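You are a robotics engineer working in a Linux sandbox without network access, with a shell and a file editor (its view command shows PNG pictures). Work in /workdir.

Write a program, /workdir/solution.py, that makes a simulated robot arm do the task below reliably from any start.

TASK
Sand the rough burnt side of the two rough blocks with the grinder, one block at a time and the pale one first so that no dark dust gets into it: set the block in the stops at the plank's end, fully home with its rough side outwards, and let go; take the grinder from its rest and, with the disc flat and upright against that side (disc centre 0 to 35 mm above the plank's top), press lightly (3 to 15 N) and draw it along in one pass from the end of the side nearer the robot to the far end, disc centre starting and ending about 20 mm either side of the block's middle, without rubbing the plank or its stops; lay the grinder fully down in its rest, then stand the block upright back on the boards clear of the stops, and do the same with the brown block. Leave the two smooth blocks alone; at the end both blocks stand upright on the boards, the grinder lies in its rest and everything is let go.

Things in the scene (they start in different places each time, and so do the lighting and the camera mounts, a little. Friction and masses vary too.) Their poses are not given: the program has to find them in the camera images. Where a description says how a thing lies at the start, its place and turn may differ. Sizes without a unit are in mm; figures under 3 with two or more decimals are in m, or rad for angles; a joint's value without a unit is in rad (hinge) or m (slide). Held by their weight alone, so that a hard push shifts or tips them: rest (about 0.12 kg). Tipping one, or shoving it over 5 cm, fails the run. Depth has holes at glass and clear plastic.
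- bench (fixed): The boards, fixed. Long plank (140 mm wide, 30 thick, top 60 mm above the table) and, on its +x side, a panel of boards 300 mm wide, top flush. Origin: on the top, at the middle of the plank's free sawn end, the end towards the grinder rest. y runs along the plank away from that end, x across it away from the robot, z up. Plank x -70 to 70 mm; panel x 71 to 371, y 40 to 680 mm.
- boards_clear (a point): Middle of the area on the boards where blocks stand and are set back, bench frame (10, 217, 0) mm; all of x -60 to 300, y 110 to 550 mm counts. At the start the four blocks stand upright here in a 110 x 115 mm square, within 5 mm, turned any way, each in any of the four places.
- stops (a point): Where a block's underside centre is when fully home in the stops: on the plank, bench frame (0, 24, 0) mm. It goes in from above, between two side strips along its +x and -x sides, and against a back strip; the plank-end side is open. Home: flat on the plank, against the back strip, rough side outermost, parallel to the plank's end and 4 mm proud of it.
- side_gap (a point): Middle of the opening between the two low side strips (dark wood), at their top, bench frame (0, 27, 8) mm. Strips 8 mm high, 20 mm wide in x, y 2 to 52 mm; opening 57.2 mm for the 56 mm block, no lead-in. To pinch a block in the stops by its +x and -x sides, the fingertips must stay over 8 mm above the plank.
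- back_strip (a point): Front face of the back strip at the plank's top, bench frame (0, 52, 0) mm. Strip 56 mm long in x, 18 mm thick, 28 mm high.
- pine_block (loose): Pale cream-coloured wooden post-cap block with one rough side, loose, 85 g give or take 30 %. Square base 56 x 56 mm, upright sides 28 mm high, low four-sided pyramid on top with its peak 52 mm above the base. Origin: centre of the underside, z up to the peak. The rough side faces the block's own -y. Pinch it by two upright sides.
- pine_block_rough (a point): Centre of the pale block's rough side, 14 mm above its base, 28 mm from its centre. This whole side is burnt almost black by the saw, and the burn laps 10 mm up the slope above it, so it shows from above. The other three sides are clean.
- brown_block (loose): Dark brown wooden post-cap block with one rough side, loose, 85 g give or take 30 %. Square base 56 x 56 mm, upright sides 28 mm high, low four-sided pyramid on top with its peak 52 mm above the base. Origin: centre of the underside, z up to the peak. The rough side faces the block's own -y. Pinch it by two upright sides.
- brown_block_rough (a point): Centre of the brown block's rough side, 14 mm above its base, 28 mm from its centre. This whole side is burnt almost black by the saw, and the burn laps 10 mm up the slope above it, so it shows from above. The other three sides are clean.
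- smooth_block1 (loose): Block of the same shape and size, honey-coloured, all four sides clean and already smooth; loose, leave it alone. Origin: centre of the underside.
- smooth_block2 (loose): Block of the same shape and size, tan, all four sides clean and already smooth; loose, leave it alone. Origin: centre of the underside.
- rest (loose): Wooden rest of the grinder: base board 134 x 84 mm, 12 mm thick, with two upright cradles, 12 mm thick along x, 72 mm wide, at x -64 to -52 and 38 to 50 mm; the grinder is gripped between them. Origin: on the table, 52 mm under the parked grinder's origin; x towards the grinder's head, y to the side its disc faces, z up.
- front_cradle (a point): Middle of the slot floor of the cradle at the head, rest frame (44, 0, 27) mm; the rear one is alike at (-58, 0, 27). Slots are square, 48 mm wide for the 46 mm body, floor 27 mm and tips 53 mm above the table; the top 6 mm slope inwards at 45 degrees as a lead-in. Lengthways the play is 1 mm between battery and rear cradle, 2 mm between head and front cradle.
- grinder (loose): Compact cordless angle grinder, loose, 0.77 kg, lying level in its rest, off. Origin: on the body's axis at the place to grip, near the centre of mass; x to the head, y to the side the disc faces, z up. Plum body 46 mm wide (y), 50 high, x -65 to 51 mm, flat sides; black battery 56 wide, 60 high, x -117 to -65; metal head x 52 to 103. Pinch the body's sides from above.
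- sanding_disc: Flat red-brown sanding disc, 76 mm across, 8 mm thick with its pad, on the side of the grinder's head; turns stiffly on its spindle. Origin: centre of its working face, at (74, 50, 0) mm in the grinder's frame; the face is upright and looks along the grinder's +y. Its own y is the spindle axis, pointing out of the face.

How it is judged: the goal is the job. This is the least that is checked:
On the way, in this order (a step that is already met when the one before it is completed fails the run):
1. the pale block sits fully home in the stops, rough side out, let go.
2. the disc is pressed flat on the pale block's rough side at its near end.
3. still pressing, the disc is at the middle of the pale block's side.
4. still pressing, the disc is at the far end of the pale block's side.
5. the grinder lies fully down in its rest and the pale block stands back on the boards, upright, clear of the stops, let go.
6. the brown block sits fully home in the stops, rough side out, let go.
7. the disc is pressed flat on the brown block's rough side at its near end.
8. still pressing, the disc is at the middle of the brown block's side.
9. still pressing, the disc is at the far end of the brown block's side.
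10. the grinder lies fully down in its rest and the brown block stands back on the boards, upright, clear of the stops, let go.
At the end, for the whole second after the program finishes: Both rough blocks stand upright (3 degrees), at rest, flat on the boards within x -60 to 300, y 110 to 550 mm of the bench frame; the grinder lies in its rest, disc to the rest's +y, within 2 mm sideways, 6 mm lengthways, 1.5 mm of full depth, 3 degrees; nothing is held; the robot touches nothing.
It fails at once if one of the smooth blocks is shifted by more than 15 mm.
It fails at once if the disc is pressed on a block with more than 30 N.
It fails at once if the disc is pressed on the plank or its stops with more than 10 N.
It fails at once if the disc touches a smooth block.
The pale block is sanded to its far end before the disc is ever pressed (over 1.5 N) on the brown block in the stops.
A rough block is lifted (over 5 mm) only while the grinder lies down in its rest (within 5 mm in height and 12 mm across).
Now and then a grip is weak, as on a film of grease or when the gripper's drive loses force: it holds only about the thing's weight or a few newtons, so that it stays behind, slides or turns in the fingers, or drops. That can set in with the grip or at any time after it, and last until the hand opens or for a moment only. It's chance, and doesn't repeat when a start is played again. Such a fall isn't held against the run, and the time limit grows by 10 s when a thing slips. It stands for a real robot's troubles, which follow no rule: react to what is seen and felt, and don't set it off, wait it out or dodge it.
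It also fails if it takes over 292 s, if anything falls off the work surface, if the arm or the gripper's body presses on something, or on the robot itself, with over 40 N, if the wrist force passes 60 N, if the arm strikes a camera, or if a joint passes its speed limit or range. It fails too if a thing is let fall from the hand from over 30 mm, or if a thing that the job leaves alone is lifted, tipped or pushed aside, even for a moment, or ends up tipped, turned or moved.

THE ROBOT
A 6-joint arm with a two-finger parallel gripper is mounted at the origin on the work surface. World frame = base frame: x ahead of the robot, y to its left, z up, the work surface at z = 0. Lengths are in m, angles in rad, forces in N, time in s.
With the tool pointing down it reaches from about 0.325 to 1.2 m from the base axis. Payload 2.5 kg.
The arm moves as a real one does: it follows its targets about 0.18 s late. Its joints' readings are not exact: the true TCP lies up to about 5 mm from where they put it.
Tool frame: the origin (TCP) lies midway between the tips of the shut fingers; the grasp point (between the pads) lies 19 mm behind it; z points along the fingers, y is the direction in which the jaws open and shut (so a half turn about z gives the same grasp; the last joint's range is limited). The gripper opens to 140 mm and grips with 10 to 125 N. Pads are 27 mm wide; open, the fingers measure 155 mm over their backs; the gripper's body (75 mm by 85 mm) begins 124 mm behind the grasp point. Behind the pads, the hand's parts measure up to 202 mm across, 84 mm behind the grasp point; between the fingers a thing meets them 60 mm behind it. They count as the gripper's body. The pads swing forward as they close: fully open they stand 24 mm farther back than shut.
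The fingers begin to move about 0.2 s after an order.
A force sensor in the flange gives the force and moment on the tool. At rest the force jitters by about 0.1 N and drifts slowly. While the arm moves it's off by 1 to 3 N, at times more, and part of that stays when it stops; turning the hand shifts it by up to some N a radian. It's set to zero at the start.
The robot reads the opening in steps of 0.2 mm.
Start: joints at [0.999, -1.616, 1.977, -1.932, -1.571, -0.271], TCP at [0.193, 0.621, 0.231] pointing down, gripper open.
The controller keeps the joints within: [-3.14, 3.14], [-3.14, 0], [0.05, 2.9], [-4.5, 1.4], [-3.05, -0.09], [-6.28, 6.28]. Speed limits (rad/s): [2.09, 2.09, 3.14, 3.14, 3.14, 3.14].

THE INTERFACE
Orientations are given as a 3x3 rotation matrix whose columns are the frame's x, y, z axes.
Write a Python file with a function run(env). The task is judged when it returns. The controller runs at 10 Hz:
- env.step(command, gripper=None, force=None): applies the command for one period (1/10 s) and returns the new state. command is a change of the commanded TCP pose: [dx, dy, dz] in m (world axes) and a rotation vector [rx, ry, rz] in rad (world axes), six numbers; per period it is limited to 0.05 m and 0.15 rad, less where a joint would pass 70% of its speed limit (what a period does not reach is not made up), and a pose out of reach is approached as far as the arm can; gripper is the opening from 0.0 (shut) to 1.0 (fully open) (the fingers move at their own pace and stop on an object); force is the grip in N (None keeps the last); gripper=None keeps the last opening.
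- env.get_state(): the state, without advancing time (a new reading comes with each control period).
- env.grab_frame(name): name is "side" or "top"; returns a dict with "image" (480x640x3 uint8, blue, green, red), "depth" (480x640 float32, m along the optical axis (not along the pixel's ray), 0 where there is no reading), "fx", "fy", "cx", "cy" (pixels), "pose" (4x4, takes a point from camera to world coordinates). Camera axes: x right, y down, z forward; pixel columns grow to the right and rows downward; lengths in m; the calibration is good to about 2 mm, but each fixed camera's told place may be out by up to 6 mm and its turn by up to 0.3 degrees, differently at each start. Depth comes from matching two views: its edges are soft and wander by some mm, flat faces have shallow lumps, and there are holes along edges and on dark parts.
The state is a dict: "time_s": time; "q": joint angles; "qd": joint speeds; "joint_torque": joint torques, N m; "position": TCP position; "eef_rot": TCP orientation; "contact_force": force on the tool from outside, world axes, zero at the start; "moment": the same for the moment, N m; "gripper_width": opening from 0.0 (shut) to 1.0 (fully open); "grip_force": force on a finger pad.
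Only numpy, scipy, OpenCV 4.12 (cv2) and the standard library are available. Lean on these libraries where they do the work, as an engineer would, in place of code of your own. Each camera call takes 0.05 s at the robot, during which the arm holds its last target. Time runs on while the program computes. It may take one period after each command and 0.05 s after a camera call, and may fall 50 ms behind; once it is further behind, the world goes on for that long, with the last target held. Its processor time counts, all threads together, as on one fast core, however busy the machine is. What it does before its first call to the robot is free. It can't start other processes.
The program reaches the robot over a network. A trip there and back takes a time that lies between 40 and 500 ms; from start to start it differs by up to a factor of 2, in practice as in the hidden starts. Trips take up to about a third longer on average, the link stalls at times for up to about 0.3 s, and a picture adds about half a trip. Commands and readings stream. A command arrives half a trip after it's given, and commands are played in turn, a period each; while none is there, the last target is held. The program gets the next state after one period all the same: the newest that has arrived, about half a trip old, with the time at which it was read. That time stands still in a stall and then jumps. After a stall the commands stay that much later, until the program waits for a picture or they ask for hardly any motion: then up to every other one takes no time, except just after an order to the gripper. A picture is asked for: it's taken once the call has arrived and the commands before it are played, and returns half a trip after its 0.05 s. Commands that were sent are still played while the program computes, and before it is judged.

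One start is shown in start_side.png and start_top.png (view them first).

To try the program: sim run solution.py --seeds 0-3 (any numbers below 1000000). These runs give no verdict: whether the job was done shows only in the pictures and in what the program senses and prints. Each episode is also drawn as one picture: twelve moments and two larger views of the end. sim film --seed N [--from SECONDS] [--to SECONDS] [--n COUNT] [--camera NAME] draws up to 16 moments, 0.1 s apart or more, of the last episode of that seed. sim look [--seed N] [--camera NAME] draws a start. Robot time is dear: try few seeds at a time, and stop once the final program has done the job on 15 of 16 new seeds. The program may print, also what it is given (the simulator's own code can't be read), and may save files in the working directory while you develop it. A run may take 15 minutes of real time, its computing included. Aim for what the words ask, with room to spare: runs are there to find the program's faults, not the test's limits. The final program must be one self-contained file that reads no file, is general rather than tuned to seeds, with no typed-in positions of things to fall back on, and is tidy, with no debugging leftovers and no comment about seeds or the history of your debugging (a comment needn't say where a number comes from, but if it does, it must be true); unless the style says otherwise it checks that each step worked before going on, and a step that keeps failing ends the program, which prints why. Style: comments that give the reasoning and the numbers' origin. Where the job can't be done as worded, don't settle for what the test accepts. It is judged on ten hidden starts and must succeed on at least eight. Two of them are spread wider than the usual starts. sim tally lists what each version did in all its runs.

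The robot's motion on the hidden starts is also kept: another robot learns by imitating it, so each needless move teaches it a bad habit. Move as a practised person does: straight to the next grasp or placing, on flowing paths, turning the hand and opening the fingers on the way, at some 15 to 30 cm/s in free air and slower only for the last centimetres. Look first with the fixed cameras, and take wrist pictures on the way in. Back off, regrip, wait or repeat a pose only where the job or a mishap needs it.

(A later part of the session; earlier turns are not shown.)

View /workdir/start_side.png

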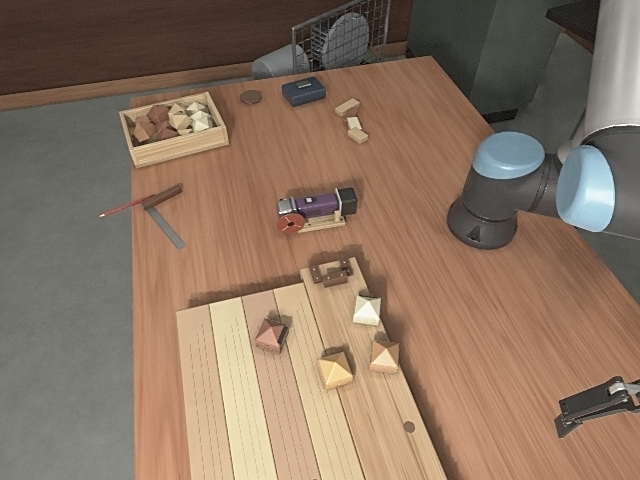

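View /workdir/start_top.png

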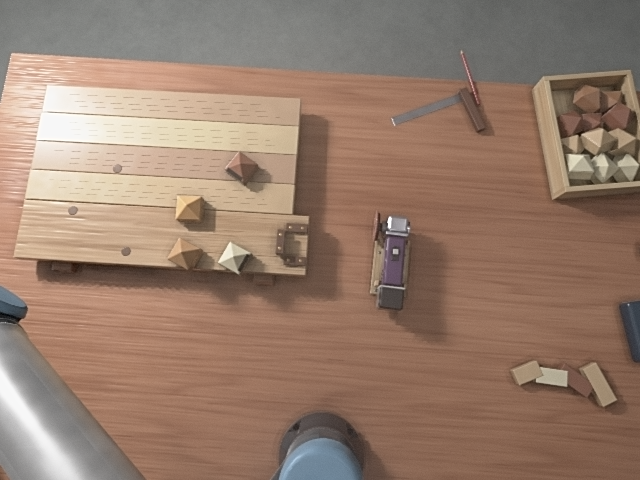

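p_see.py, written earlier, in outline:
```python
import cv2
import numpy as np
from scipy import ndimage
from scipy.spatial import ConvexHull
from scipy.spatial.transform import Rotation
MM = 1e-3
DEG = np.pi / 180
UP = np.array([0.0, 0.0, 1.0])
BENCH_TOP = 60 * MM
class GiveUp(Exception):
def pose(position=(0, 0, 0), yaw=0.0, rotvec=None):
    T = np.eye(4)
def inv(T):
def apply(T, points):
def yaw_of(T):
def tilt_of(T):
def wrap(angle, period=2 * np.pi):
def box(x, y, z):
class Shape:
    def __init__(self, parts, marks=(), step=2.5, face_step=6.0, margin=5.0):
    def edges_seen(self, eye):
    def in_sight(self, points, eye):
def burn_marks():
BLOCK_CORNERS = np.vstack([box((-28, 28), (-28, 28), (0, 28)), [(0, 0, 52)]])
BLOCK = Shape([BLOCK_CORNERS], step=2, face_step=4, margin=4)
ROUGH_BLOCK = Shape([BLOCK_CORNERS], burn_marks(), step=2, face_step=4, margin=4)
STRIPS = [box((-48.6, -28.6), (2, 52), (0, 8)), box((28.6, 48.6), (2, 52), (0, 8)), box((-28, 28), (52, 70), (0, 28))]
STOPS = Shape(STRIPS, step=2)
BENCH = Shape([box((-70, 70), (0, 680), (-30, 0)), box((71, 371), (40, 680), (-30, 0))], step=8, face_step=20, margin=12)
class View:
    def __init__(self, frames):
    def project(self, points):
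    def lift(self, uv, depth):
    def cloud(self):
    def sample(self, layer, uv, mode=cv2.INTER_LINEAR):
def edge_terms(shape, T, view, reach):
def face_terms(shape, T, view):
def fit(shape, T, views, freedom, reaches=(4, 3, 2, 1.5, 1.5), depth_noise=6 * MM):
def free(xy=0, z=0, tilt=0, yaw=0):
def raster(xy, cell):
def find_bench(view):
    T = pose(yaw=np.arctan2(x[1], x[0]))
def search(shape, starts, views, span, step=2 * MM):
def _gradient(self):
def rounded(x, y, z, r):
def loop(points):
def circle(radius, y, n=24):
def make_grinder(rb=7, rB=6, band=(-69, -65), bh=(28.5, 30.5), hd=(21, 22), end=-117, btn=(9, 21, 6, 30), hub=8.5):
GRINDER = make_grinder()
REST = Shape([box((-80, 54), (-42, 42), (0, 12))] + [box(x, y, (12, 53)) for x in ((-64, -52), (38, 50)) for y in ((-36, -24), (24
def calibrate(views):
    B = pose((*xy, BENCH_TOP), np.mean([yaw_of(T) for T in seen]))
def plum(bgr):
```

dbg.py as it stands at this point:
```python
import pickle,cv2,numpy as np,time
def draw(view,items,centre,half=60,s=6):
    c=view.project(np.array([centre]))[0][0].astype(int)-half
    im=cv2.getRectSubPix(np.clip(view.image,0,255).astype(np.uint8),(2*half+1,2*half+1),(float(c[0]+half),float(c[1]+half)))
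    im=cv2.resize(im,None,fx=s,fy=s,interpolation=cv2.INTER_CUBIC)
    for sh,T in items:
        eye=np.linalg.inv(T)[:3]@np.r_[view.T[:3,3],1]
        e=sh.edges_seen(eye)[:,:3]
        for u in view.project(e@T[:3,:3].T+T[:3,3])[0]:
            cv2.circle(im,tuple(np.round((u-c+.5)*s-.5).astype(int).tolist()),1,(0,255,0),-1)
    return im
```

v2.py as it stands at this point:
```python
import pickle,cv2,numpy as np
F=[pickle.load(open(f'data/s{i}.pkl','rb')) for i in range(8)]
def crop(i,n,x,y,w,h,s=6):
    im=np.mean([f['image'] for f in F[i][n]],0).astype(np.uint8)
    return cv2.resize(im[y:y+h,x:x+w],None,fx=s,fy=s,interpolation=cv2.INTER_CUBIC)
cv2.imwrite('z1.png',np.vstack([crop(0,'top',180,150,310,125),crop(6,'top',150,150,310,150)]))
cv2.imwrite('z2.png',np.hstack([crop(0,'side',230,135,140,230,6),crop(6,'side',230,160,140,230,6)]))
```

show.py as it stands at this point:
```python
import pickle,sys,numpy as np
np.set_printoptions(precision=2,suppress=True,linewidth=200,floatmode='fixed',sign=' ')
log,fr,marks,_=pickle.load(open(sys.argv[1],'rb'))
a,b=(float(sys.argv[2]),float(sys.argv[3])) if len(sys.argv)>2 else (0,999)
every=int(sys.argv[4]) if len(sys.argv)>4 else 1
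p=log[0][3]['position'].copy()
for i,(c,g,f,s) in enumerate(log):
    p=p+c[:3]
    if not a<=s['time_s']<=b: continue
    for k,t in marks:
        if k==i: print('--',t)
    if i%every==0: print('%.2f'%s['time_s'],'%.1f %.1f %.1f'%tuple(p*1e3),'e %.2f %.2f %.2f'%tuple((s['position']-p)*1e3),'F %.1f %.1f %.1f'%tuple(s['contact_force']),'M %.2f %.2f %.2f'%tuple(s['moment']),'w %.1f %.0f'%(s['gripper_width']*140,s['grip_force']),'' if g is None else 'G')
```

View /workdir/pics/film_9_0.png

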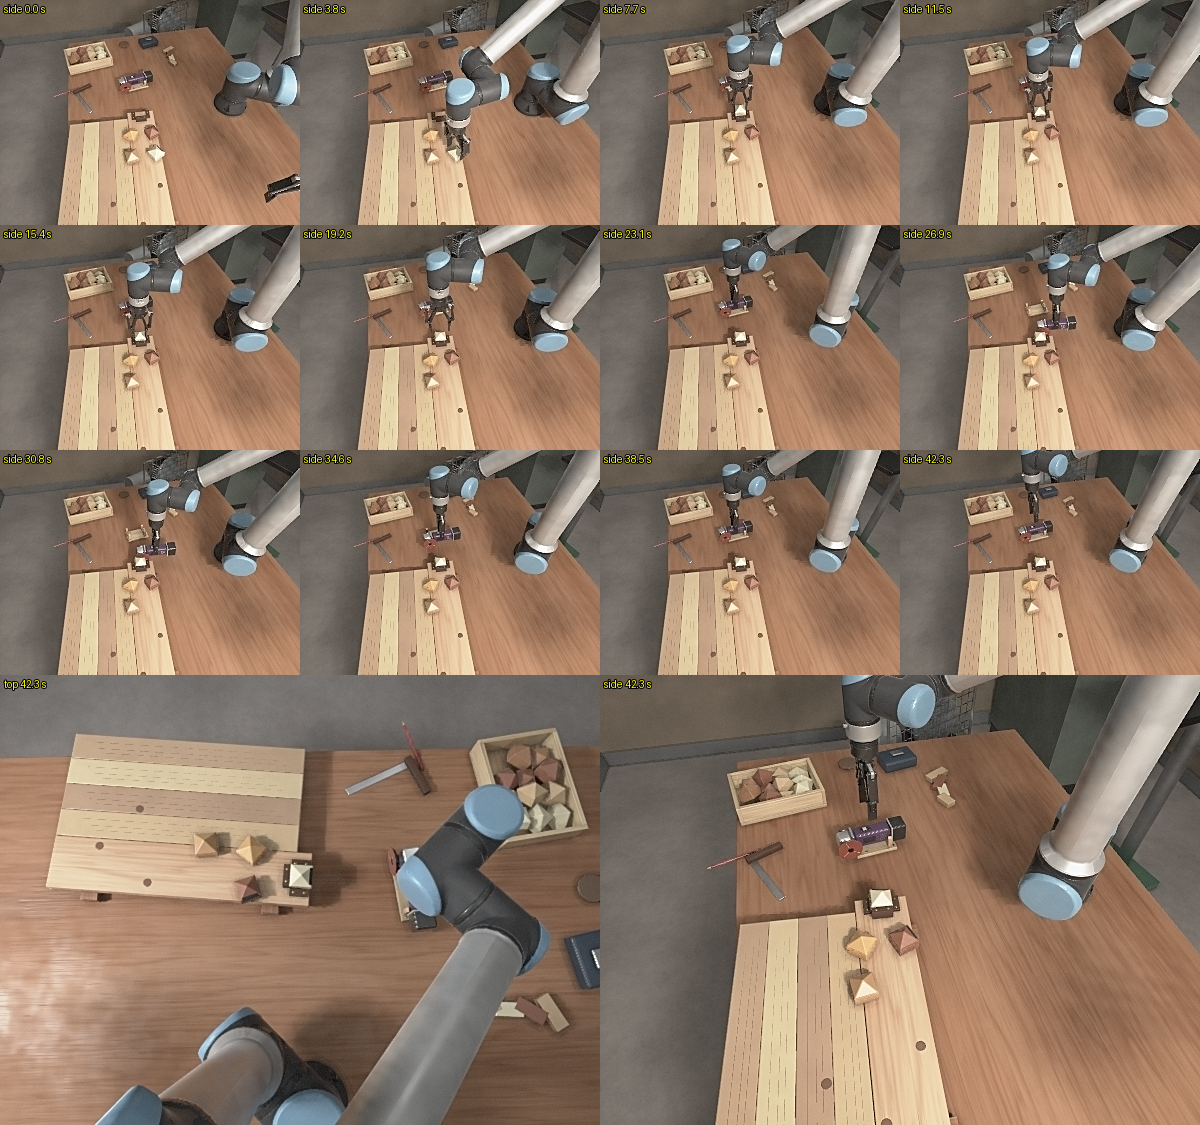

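```bash
cd /workdir; cat > t4.py <<'E'
from p_see import *
from dbg import *
np.set_printoptions(precision=2,suppress=True,linewidth=170)
log,fr,marks,_=pickle.load(open('data/r_6849191907.pkl','rb'))
V=[View([f[3]]) for f in fr]; B=calibrate(V[:2])
for i,v in enumerate(V[2:]): v.T=V[i%2].T
ims=[np.vstack([draw(V[k+j],[],fr[k][2]['position']+UP*.02,55,4) for j in (0,1)]) for k in (2,4,6,10)]
cv2.imwrite('o.png',np.hstack(ims))
E
python3 t4.py
```

View /workdir/o.png

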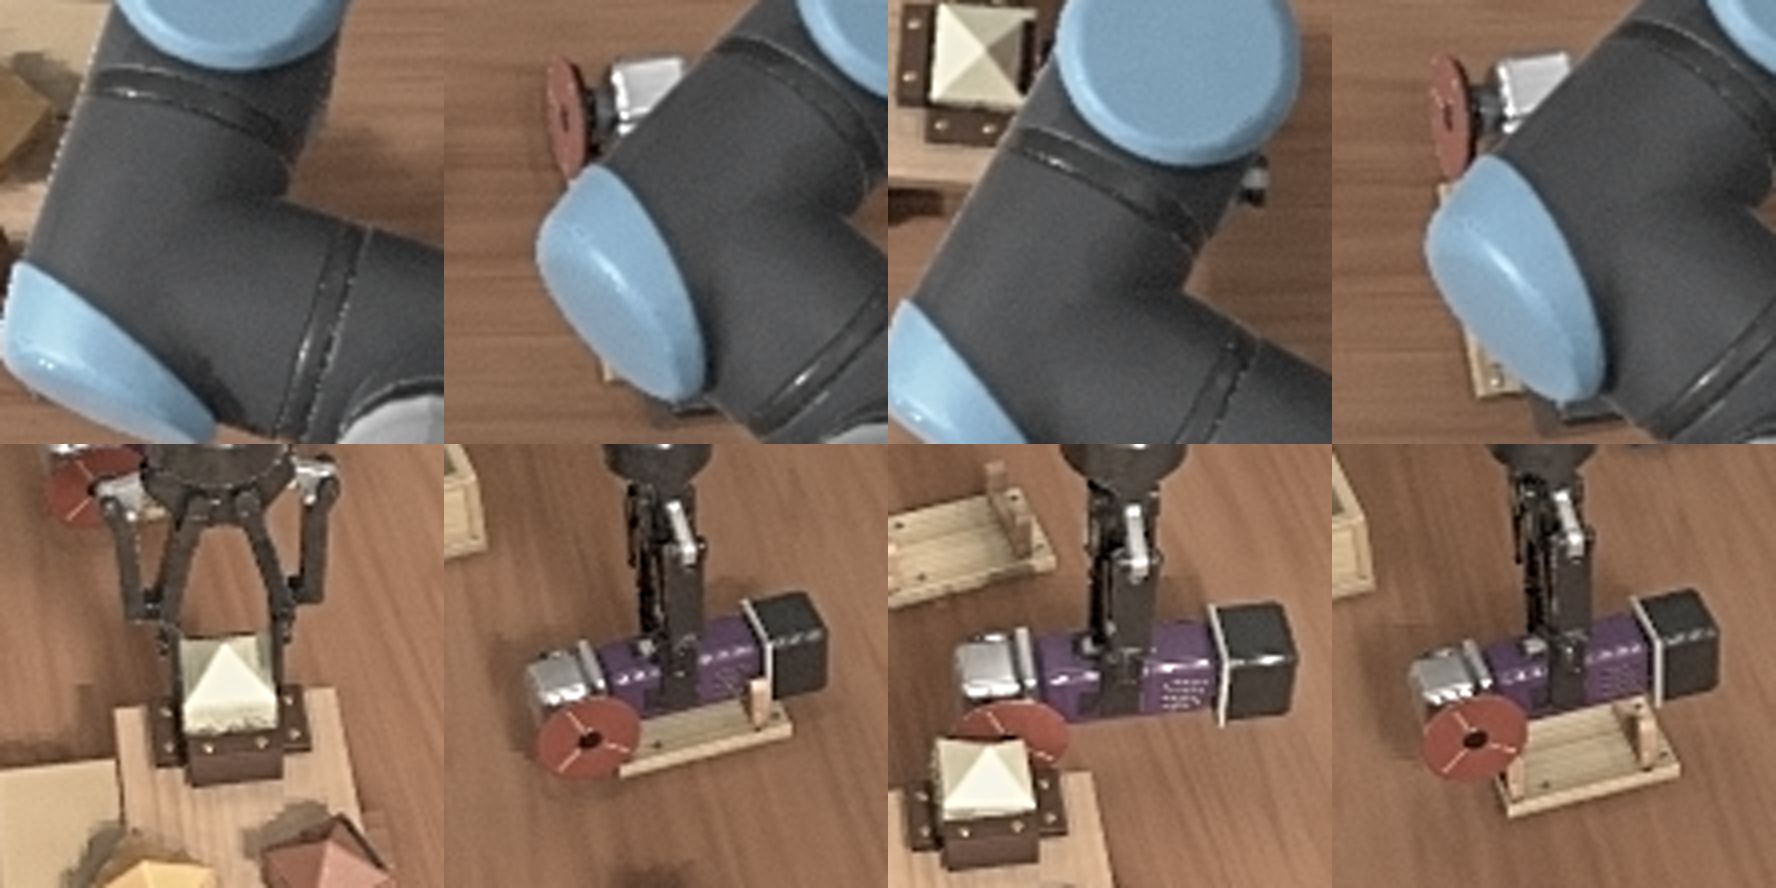

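```bash
cd /workdir; cat > a_see.py <<'E'
"""Sand the burnt side of the pale block, then of the brown block, with the grinder.

Seeing: edge and depth models of the things are fitted to the pictures. Both cameras are first
registered to the bench, so they agree with each other. What is left of the offset between cameras
and arm is learnt from held things, which the fingers centre on the true TCP.

Touching: against wood the arm yields about 1 mm per 13 N downwards and 1 mm per 8 N sideways, and
a force is known about 0.35 s after the command that caused it (all measured). Near a contact the
command therefore runs only a millimetre or so ahead of the last reported position, which bounds
the force whatever the link does.

Every step is checked by sight or feel, and what has slipped or dropped is found and taken again.
"""
from collections import Counter
from functools import cached_property
from itertools import product

import cv2
import numpy as np
from scipy import ndimage
from scipy.spatial import ConvexHull
from scipy.spatial.transform import Rotation

cv2.setNumThreads(1)

MM = 1e-3
DEG = np.pi / 180
X, Y, UP = np.eye(3)


class Mishap(Exception):
    """A step went wrong in a way that a fresh look and another try can mend."""


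class GiveUp(Exception):
    """The job cannot go on."""


# ------------------------------------------------------------------------------------------ poses

def pose(position=(0, 0, 0), turn=(0, 0, 0)):
    """4x4 pose from a position in m and a rotation vector."""
    T = np.eye(4)
    T[:3, :3] = Rotation.from_rotvec(turn).as_matrix()
    T[:3, 3] = position
    return T


def shift(x=0, y=0, z=0):
    """Translation given in mm, the unit of the task's drawings."""
    return pose(np.array([x, y, z]) * MM)


def spin(angle, axis=UP):
    return pose(turn=axis * angle)


inv = np.linalg.inv


def apply(T, points):
    return np.asarray(points) @ T[:3, :3].T + T[:3, 3]


def yaw_of(T):
    return np.arctan2(T[1, 0], T[0, 0])


def tilt_of(T):
    return np.arccos(np.clip(T[2, 2], -1, 1))


def turn_of(T):
    return Rotation.from_matrix(T[:3, :3]).as_rotvec()


def levelled(T, height):
    return pose((*T[:2, 3], height), UP * yaw_of(T))


def above(T, height):
    """The point over T's origin at the given world height."""
    return np.array([*T[:2, 3], height])


def offset(A, B):
    """B as seen from A: shift in mm and rotation vector in degrees."""
    D = inv(A) @ B
    return D[:3, 3] / MM, turn_of(D) / DEG


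def unit(v):
    return v / np.linalg.norm(v, axis=-1, keepdims=True)


# ----------------------------------------------------------------------------------------- models

class Shape:
    """A union of convex parts (corners in mm), sampled along its edges and over its faces."""

    def __init__(self, parts, marks=(), edge_step=2.5, face_step=6, margin=5):
        self.hulls, faces = [], []
        lines = [(*np.array(mark, float), np.zeros(6)) for mark in marks]
        for corners in parts:
            planes = np.unique(ConvexHull(corners).equations.round(6), axis=0)
            self.hulls.append(planes * (1, 1, 1, MM))
            on = abs(corners @ planes[:, :3].T + planes[:, 3]) < 0.01
            for i, j in zip(*np.triu_indices(len(corners), 1)):
                flanks = planes[on[i] & on[j], :3]
                if len(flanks) == 2:
                    # A crease under 47 degrees stands for a rounding and shows only as an outline,
                    # so the normals of its flanks are kept for that test.
                    lines.append((corners[i], corners[j], flanks.ravel() * (flanks[0] @ flanks[1] > 0.68)))
            for k, plane in enumerate(planes):
                rim, others = corners[on[:, k]], np.delete(planes, k, 0)
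                u = unit(rim[1] - rim[0])
                half = np.arange(0, np.ptp(rim, axis=0).max(), face_step)
                a, b = np.meshgrid(*[np.r_[-half[:0:-1], half]] * 2)
                grid = rim.mean(0) + np.outer(a, u) + np.outer(b, np.cross(plane[:3], u))
                # Depth is soft near edges: keep `margin` away from them.
                sine = np.sqrt(np.maximum(1 - (others[:, :3] @ plane[:3]) ** 2, 1e-6))
                grid = grid[((grid @ others[:, :3].T + others[:, 3]) / sine).max(1) < -margin]
                faces.append(np.c_[grid * MM, np.tile(plane[:3], (len(grid), 1))])
        edges = []
        for a, b, flanks in lines:
            n = max(1, int(np.linalg.norm(b - a) / edge_step))
            points = a + np.outer((np.arange(n) + 0.5) / n, b - a)
            edges.append(np.c_[points * MM, np.tile(np.r_[unit(b - a), flanks], (n, 1))])
        self.edges, self.faces, self.corners = np.vstack(edges), np.vstack(faces), np.vstack(parts) * MM

    def in_sight(self, points, eye):
        """True where the ray from a surface point to the eye passes through no part."""
        seen = np.ones(len(points), bool)
        for planes in self.hulls:
            gap = points @ planes[:, :3].T + planes[:, 3] + 0.1 * MM
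            rate = (eye - points) @ planes[:, :3].T
            t = -gap / np.where(rate == 0, 1e-12, rate)
            seen &= np.where(rate < 0, t, 0).max(1).clip(0) >= np.where(rate >= 0, t, 1).min(1)
        return seen

    def edges_seen(self, T, view):
        """World points and directions of the edges that the view sees."""
        eye, e = apply(inv(T), view.eye), self.edges
        ray = eye - e[:, :3]
        e = e[(e[:, 6:9] * ray).sum(1) * (e[:, 9:] * ray).sum(1) <= 0]
        e = e[self.in_sight(e[:, :3], eye)]
        return apply(T, e[:, :3]), e[:, 3:6] @ T[:3, :3].T

    def faces_seen(self, T, view):
        """World points and normals of the faces that the view sees at a usable angle."""
        eye, f = apply(inv(T), view.eye), self.faces
        f = f[(f[:, 3:] * unit(eye - f[:, :3])).sum(1) > 0.35]
        f = f[self.in_sight(f[:, :3], eye)]
        return apply(T, f[:, :3]), f[:, 3:] @ T[:3, :3].T

    def nearest(self, points):
        """Signed distance from the surface (too small off a corner), and the normal there."""
        best, normal = np.full(len(points), np.inf), np.zeros((len(points), 3))
        for planes in self.hulls:
            gaps = points @ planes[:, :3].T + planes[:, 3]
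            closer = gaps.max(1) < best
            best[closer], normal[closer] = gaps[closer].max(1), planes[gaps[closer].argmax(1), :3]
        return best, normal

    def distance(self, T, points):
        return self.nearest(apply(inv(T), points))[0]


def box(x, y, z):
    return np.array(list(product(x, y, z)), float)


def rounded_box(x, y, z, radius):
    """A box whose edges are rounded off with the sides of an octagon (tan 22.5 deg = 0.414)."""
    core = box(*[(low + radius, high - radius) for low, high in (x, y, z)])
    outward = np.sign(core - core.mean(0))
    return np.vstack([core + outward * radius * (0.414 + 0.586 * axis) for axis in np.eye(3)])


def spindle_circle(radius, y, n=24):
    a = np.arange(n) * 2 * np.pi / n
    return np.c_[74 + radius * np.cos(a), np.full(n, y), radius * np.sin(a)]


def outline(points):
    return list(zip(points, np.roll(points, 1, axis=0)))


# Sizes are the task's. The plank's length, the grinder's roundings, bands, switch and hub, and the
# place of the rest's base board were read off the pictures.
BENCH_TOP = 60 * MM
HOME = shift(y=24)          # a block fully home, in the bench frame
PARKED = shift(z=52)        # the grinder lying in its rest, in the rest frame
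DISC = shift(74, 50, 0)     # centre of the disc's face, in the grinder frame

BLOCK = Shape([np.vstack([box((-28, 28), (-28, 28), (0, 28)), (0, 0, 52)])], edge_step=2, face_step=4, margin=4)
STOPS = Shape([box((-48.6, -28.6), (2, 52), (0, 8)), box((28.6, 48.6), (2, 52), (0, 8)),
               box((-28, 28), (52, 70), (0, 28))], edge_step=2)
BENCH = Shape([box((-70, 70), (0, 680), (-30, 0)), box((71, 371), (40, 680), (-30, 0))],
              edge_step=8, face_step=20, margin=12)
BENCH.edges = np.vstack([BENCH.edges[BENCH.edges[:, 2] > -MM], STOPS.edges])  # lower edges lie in shadow
BENCH.faces = BENCH.faces[BENCH.faces[:, 5] > 0.9]
BENCH.hulls += STOPS.hulls
REST = Shape([box((-80, 54), (-42, 42), (0, 12))]
             + [box(x, y, (12, 53)) for x in ((-64, -52), (38, 50)) for y in ((-36, -24), (24, 36))])
GRINDER = Shape([rounded_box((-72, 58), (-23, 23), (-25, 25), 7),            # body
                 rounded_box((-117, -62), (-28, 28), (-30, 30), 6),          # battery
                 box((-69, -65), (-28.5, 28.5), (-30.5, 30.5)),              # its white band
                 rounded_box((52, 59), (-24, 24), (-26, 26), 2),             # collar
                 rounded_box((58, 101), (-21, 21), (-22, 22), 7),            # head
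                 np.vstack([spindle_circle(38, 50), spindle_circle(37, 47)])],
                outline(spindle_circle(8.5, 50, 12)) + outline([(9, -6, 30), (21, -6, 30), (21, 6, 30), (9, 6, 30)]))


# ----------------------------------------------------------------------------------------- vision

class View:
    """One picture. `like` is an earlier view of the same camera whose calibration is taken over."""

    def __init__(self, frame, like=None):
        self.T = like.T if like else frame["pose"]
        self.depth_gain = like.depth_gain if like else np.float32(1)
        self.focal, self.centre = np.array([frame["fx"], frame["fy"]]), np.array([frame["cx"], frame["cy"]])
        self.image = frame["image"].astype(np.float32)
        self.depth = frame["depth"].astype(np.float32) * self.depth_gain

    @property
    def eye(self):
        return self.T[:3, 3]

    def project(self, points):
        p = apply(inv(self.T), points)
        return p[:, :2] / p[:, 2:] * self.focal + self.centre, p[:, 2]

    def lift(self, uv, depth):
        return apply(self.T, np.c_[(uv - self.centre) / self.focal, np.ones(len(uv))] * depth[:, None])

    def cloud(self, stride=1):
        """World points and their colours."""
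        v, u = np.multiply(np.nonzero(self.depth[::stride, ::stride]), stride)
        return self.lift(np.c_[u, v], self.depth[v, u]), self.image[v, u]

    @cached_property
    def gradient(self):
        """Colour structure tensor: xx, xy, yy."""
        gx, gy = (cv2.Sobel(self.image, -1, *order, scale=1 / 8) for order in ((1, 0), (0, 1)))
        return cv2.merge([cv2.transform(a, np.ones((1, 3), np.float32)) for a in (gx * gx, gx * gy, gy * gy)])


def sample(layer, uv, mode=cv2.INTER_LINEAR):
    if not uv.size:
        return np.zeros(uv.shape[:-1] + layer.shape[2:])
    grid = uv.reshape(-1, uv.shape[-2], 2).astype(np.float32)
    return cv2.remap(layer, grid, None, mode).reshape(uv.shape[:-1] + layer.shape[2:])


def edge_terms(shape, T, view, reach):
    """Point, normal, miss (m) and weight for each model edge, from the picture's edge within `reach` pixels."""
    p, t = shape.edges_seen(T, view)
    uv, z = view.project(p)
    depth = sample(view.depth, uv, cv2.INTER_NEAREST)
    hidden = (depth > 0) & (depth < z - 20 * MM)
    keep = ~hidden & (uv > 8).all(1) & (uv < np.array(view.depth.shape[::-1]) - 8).all(1)
    p, t, uv = p[keep], t[keep], uv[keep]
    normal = np.cross(t, unit(p - view.eye))
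    foreshortening, normal = np.linalg.norm(normal, axis=1), unit(normal)
    along = unit(view.project(p + t * MM)[0] - uv)
    across = along[:, ::-1] * (1, -1)
    pixels_per_m = ((view.project(p + normal * MM)[0] - uv) * across).sum(1) / MM

    s = np.arange(-reach - 0.75, reach + 0.8, 0.25)
    line = uv[:, None] + s[:, None] * across[:, None]
    profile = sum(sample(view.image, line + k * along[:, None], cv2.INTER_CUBIC) for k in (-0.7, 0, 0.7)) / 3
    g, s = np.linalg.norm(profile[:, 4:] - profile[:, :-4], axis=2), s[2:-2]
    # The nearest good peak wins over a stronger one farther off, such as a shadow's edge.
    mid = g[:, 1:-1]
    merit = ((mid >= g[:, :-2]) & (mid >= g[:, 2:])) * np.minimum(mid, 40 + 0.2 * mid)
    merit = merit * np.exp(-0.5 * (s[1:-1] / (0.7 * reach)) ** 2)
    k = merit.argmax(1) + 1
    a, b, c = (g[np.arange(len(p)), k + j] for j in (-1, 0, 1))
    found = s[k] + 0.25 * np.clip(0.5 * (a - c) / np.minimum(a - 2 * b + c, -1e-6), -1, 1)
    # Colour steps under 6 grey levels are noise (2 levels a channel).
    weight = (merit.max(1) > 0) * np.clip((b - 6) / 25, 0, 1) * foreshortening
    return p, normal, found / pixels_per_m, weight


def face_terms(shape, T, view):
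    """The same for the model's faces against the depth picture."""
    p, normal = shape.faces_seen(T, view)
    uv, z = view.project(p)
    depth = sample(view.depth, uv, cv2.INTER_NEAREST)
    keep = depth > z - 30 * MM
    miss = ((view.lift(uv, depth) - p) * normal).sum(1)
    return p[keep], normal[keep], miss[keep], np.ones(keep.sum())


def freedom(x=0, y=0, z=0, roll=0, pitch=0, yaw=0):
    """How far a fit may be expected to move a shape, in the shape's frame (mm, degrees)."""
    return np.maximum(np.r_[np.multiply((x, y, z), MM), np.multiply((roll, pitch, yaw), DEG)], 1e-7)


FLAT = freedom(5, 5, yaw=5)
LOOSE = freedom(10, 10, 10, 10, 10, 10)


def fit(shape, start, views, sigma, reaches=(3, 2, 1.5, 1.5), depth_noise=6 * MM):
    """Refine a pose by Gauss-Newton with Cauchy weights. Also returns the share of edges that match."""
    T, moved = start, np.zeros(6)
    for reach in reaches:
        edges = [np.concatenate(a) for a in zip(*[edge_terms(shape, T, v, reach) for v in views])]
        faces = [np.concatenate(a) for a in zip(*[face_terms(shape, T, v) for v in views])]
        p, normal, miss, weight = (np.concatenate(a) for a in zip(edges, faces))
        is_edge = np.arange(len(p)) < len(edges[0])
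        noise = np.where(is_edge, 0.55 * MM * reach, depth_noise)
        normal = normal @ T[:3, :3]
        J, step = np.c_[normal, np.cross(apply(inv(T), p), normal)], np.zeros(6)
        for _ in range(5):
            JW = J.T * weight / (noise ** 2 + (miss - J @ step) ** 2)
            step = np.linalg.solve(JW @ J + np.diag(sigma ** -2), JW @ miss - moved / sigma ** 2)
        moved += step
        T = start @ pose(moved[:3], moved[3:])
    match = weight * np.exp(-0.5 * ((miss - J @ step) / (0.8 * MM)) ** 2)
    return T, match[is_edge].sum() / max(is_edge.sum(), 50)


def search(shape, starts, views, span, axes=(X, Y)):
    """Slide each start over a 2 mm grid and keep the pose with most contrast across the shape's edges."""
    steps = np.arange(-span, span + 1, 2) * MM
    slides = np.array(list(product(steps, steps))) @ np.array(axes)
    best = (-1, None)
    for T in starts:
        contrast = 0
        for view in views:
            p, t = (a[::2] for a in shape.edges_seen(T, view))
            uv = view.project(p)[0]
            nx, ny = (unit(view.project(p + t * MM)[0] - uv)[:, ::-1] * (1, -1)).T
            flow = np.array([view.project(p + axis * MM)[0] - uv for axis in np.eye(3)]) / MM
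            g = sample(view.gradient, uv + np.tensordot(slides, flow, 1))
            across = np.sqrt(abs(g[..., 0] * nx ** 2 + 2 * g[..., 1] * nx * ny + g[..., 2] * ny ** 2))
            contrast = contrast + np.minimum(across, 20).mean(1)
        if contrast.max() > best[0]:
            best = (contrast.max(), pose(slides[contrast.argmax()]) @ T)
    return best[1]


def clusters(points, cell=3 * MM, thinnest=4):
    """Index arrays of the connected patches in plan view, largest first; thin wisps are dropped."""
    if not len(points):
        return []
    i, j = ((points[:, :2] - points[:, :2].min(0)) / cell).astype(int).T + 10
    grid = np.zeros((i.max() + 11, j.max() + 11), bool)
    grid[i, j] = True
    labels = ndimage.label(ndimage.binary_opening(ndimage.binary_closing(grid), np.ones((thinnest,) * 2)))[0][i, j]
    return sorted((np.flatnonzero(labels == k) for k in np.unique(labels[labels > 0])), key=len, reverse=True)


def find_bench(views):
    """Find the bench and register the views (top first) to it."""
    p = views[0].cloud(2)[0]
    p = p[abs(p[:, 2] - BENCH_TOP) < 16 * MM]
    patches = clusters(p, 8 * MM)
    if not patches:
        raise GiveUp("the bench is not in view")
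    p = p[patches[0]]
    corners = cv2.boxPoints(cv2.minAreaRect(p[:, :2].astype(np.float32)))
    across = min(corners[1] - corners[0], corners[2] - corners[1], key=np.linalg.norm)
    across *= np.sign(across @ p[:, :2].mean(0))    # x points away from the robot
    T = spin(np.arctan2(across[1], across[0]))
    q = apply(inv(T), p)
    near_edge = np.percentile(q[:, 0], 0.5)
    panel_end = np.percentile(q[q[:, 0] > near_edge + 220 * MM, 1], 0.5)
    rough = T @ pose((near_edge + 68 * MM, panel_end - 43 * MM, np.median(p[:, 2])))

    # Depth scale is off by some 0.5 %, so the edges get most of the say.
    seen = []
    for view in views:
        T = search(BENCH, [rough @ spin(a * DEG) for a in (-1, 0, 1)], [view], 26)
        T, match = fit(BENCH, T, [view], freedom(15, 15, 10, 0.3, 0.3, 2), (5, 3, 2, 1.5, 1.5), 25 * MM)
        if match < 0.3:
            raise GiveUp("the bench's outline does not match the picture")
        seen.append(T)
    # The cameras' mounting errors are independent, so the mean is the best guess.
    bench = levelled(np.mean(seen, 0), BENCH_TOP)
    for view, T in zip(views, seen):
        view.T = bench @ inv(T) @ view.T
        flatten_depth(view, bench)
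    return bench


def flatten_depth(view, bench):
    """Take the scale error and the slight bowl out of the depth, using the table and the boards."""
    def terms(u, v):
        a, b = (u - view.centre[0]) / view.focal[0], (v - view.centre[1]) / view.focal[1]
        return [a * 0 + 1, a, b, a * a, a * b, b * b]

    p = view.cloud(6)[0]
    level = np.where(BENCH.distance(bench, above_all(p, BENCH_TOP)) < MM, BENCH_TOP, 0)
    keep = (abs(p[:, 2] - level) < 14 * MM) & (np.linalg.norm(p - bench[:3, 3], axis=1) < 0.55)
    A = np.column_stack(terms(*view.project(p[keep])[0].T))
    gain = ((view.eye[2] - level) / (view.eye[2] - p[:, 2]))[keep]
    good = np.ones(len(gain), bool)
    for _ in range(3):
        c = np.linalg.lstsq(A[good], gain[good], rcond=None)[0]
        good = abs(A @ c - gain) < 0.005
    v, u = np.ogrid[:view.depth.shape[0], :view.depth.shape[1]]
    view.depth_gain = sum(k * term for k, term in zip(c, terms(u, v))).astype(np.float32)
    view.depth = view.depth * view.depth_gain


def above_all(points, height):
    return np.c_[points[:, :2], np.full(len(points), height)]


def face_the_burn(T, views):
    """Turn an upright block's frame so that the burn is on -y. Also returns how bright the burn is
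    (0.2 to 0.7) against the clean slope above it; a clean side gives about 1."""
    def red(S, view, inset, half_width):
        x = np.linspace(-half_width, half_width, 9)
        points = np.c_[x, np.full(9, inset - 28), np.full(9, 28 + inset * 24 / 28)] * MM
        return sample(view.image, view.project(apply(S, points))[0])[:, 2].mean() + 1

    frames = [T @ spin(k * np.pi / 2) for k in range(4)]
    ratios = [np.mean([red(S, view, 4, 14) / red(S, view, 15, 7) for view in views]) for S in frames]
    return frames[np.argmin(ratios)], min(ratios)


def find_blocks(views, bench):
    """Poses of the blocks standing on the boards: 'pale', 'brown' and the smooth ones."""
    p, colours = views[0].cloud()
    q = apply(inv(bench), p) / MM
    keep = ((q > (-110, 78, 18)) & (q < (400, 680, 62))).all(1)
    q, colours, found = q[keep] * MM, colours[keep], []
    for patch in clusters(q)[:4]:
        centre, _, angle = cv2.minAreaRect(q[patch, :2].astype(np.float32))
        T = bench @ pose((*centre, 0), UP * angle * DEG)
        T = search(BLOCK, [T @ spin(a * DEG) for a in (-12, -6, 0, 6, 12)], views, 8)
        T, burn = face_the_burn(fit(BLOCK, T, views, FLAT, (2.5, 2, 1.5))[0], views)
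        found.append((burn, np.median(colours[patch, 0]), T))
    found.sort(key=lambda block: block[0])
    if len(found) < 4 or found[1][0] > 0.88:
        raise GiveUp("cannot make out four blocks, two of them burnt")
    brown, pale = sorted(found[:2], key=lambda block: block[1])    # cream has twice the blue of dark brown
    return {"pale": pale[2], "brown": brown[2], "smooth 1": found[2][2], "smooth 2": found[3][2]}


def plum_points(views):
    """Points of the grinder's body: the only thing on the table with less green than red and blue."""
    p, colours = (np.vstack(a) for a in zip(*[view.cloud() for view in views]))
    blue, green, red = colours.T
    p = p[(np.minimum(blue, red) > 1.06 * green + 2) & (p[:, 2] > 10 * MM) & (p[:, 2] < 0.2)]
    patches = clusters(p, 4 * MM, 3)
    if not patches or len(patches[0]) < 100:
        raise GiveUp("the grinder is not in view")
    return p[patches[0]]


def find_parked_grinder(views):
    p = plum_points(views[:1])
    centre = p.mean(0)
    axis = np.linalg.svd(p[:, :2] - centre[:2], full_matrices=False)[2][0]
    # The plum body's middle is 7 mm behind the origin. Both ways round are tried.
    T = pose((*centre[:2], 0), UP * np.arctan2(axis[1], axis[0])) @ PARKED
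    fits = []
    for way in (0, 180):
        S = search(GRINDER, [T @ spin((way + a) * DEG) @ shift(7) for a in (-4, 0, 4)], views, 12)
        fits.append(fit(GRINDER, S, views, freedom(10, 10, 1, yaw=4)))
    T, match = max(fits, key=lambda f: f[1])
    if match < 0.2:
        raise GiveUp("the grinder's outline does not match the picture")
    return levelled(T, PARKED[2, 3])


def match_cloud(shape, starts, points, views):
    """Pose of a thing lying any way: pull each start onto the points, then let the edges decide."""
    points = points[::max(1, len(points) // 250)]
    tries = []
    for T in starts:
        for noise in np.geomspace(12, 3, 9) * MM:
            q = apply(inv(T), points)
            miss, normal = shape.nearest(q)
            J = np.c_[normal, np.cross(q, normal)]
            JW = J.T / (noise ** 2 + miss ** 2)
            step = np.linalg.solve(JW @ J + np.diag(LOOSE ** -2), JW @ miss)
            T = T @ pose(step[:3], step[3:])
        tries.append((np.mean(1 / (1 + (miss / (3 * MM)) ** 2)), T))
    tries.sort(key=lambda t: -t[0])
    fits = [(*fit(shape, T, views, LOOSE, (4, 3, 2, 1.5, 1.5)), cover) for cover, T in tries[:5]]
    return max(fits, key=lambda f: f[1] * f[2])[:2]
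E
cat > b_arm.py <<'E'


# -------------------------------------------------------------------------------------------- arm

PERIOD = 0.1
STROKE = 140 * MM
SENSOR_HEIGHT = 0.355       # above the TCP; measured as moment over force in sideways pushes
HAND_AXES = np.diag([1.0, -1.0, -1.0])      # the 'hand' frame is the tool frame with z up; y is the jaw axis


def rounded_path(points, rounding):
    """Evenly spaced points along a polyline whose corners are cut by Bezier curves."""
    pieces, u = [points[0][None]], np.linspace(0, 1, 20)[:, None]
    for i, corner in enumerate(points[1:-1], 1):
        ends = []
        for j in (i - 1, i + 1):
            leg = points[j] - corner
            most = 0.95 if j in (0, len(points) - 1) else 0.5
            # Clearance is lost mainly on the upright leg, so the level one is cut more.
            cut = rounding * (1.6 if np.linalg.norm(leg[:2]) > abs(leg[2]) else 1)
            ends.append(corner + leg * min(most, cut / (np.linalg.norm(leg) + 1e-9)))
        pieces.append((1 - u) ** 2 * ends[0] + 2 * u * (1 - u) * corner + u ** 2 * ends[1])
    path = np.vstack(pieces + [points[-1][None]])
    s = np.r_[0, np.cumsum(np.linalg.norm(np.diff(path, axis=0), axis=1) + 1e-7)]
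    even = np.linspace(0, s[-1], max(20, int(s[-1] / MM)))
    return even, np.column_stack([np.interp(even, s, c) for c in path.T])


class Arm:
    """Motion, touch and the gripper. Poses are of the hand frame, in the arm's own coordinates."""

    def __init__(self, env):
        self.env = env
        self.state = env.get_state()
        self.target = self.measured
        self.order = {}
        self.held_width = None
        self.tare()

    @property
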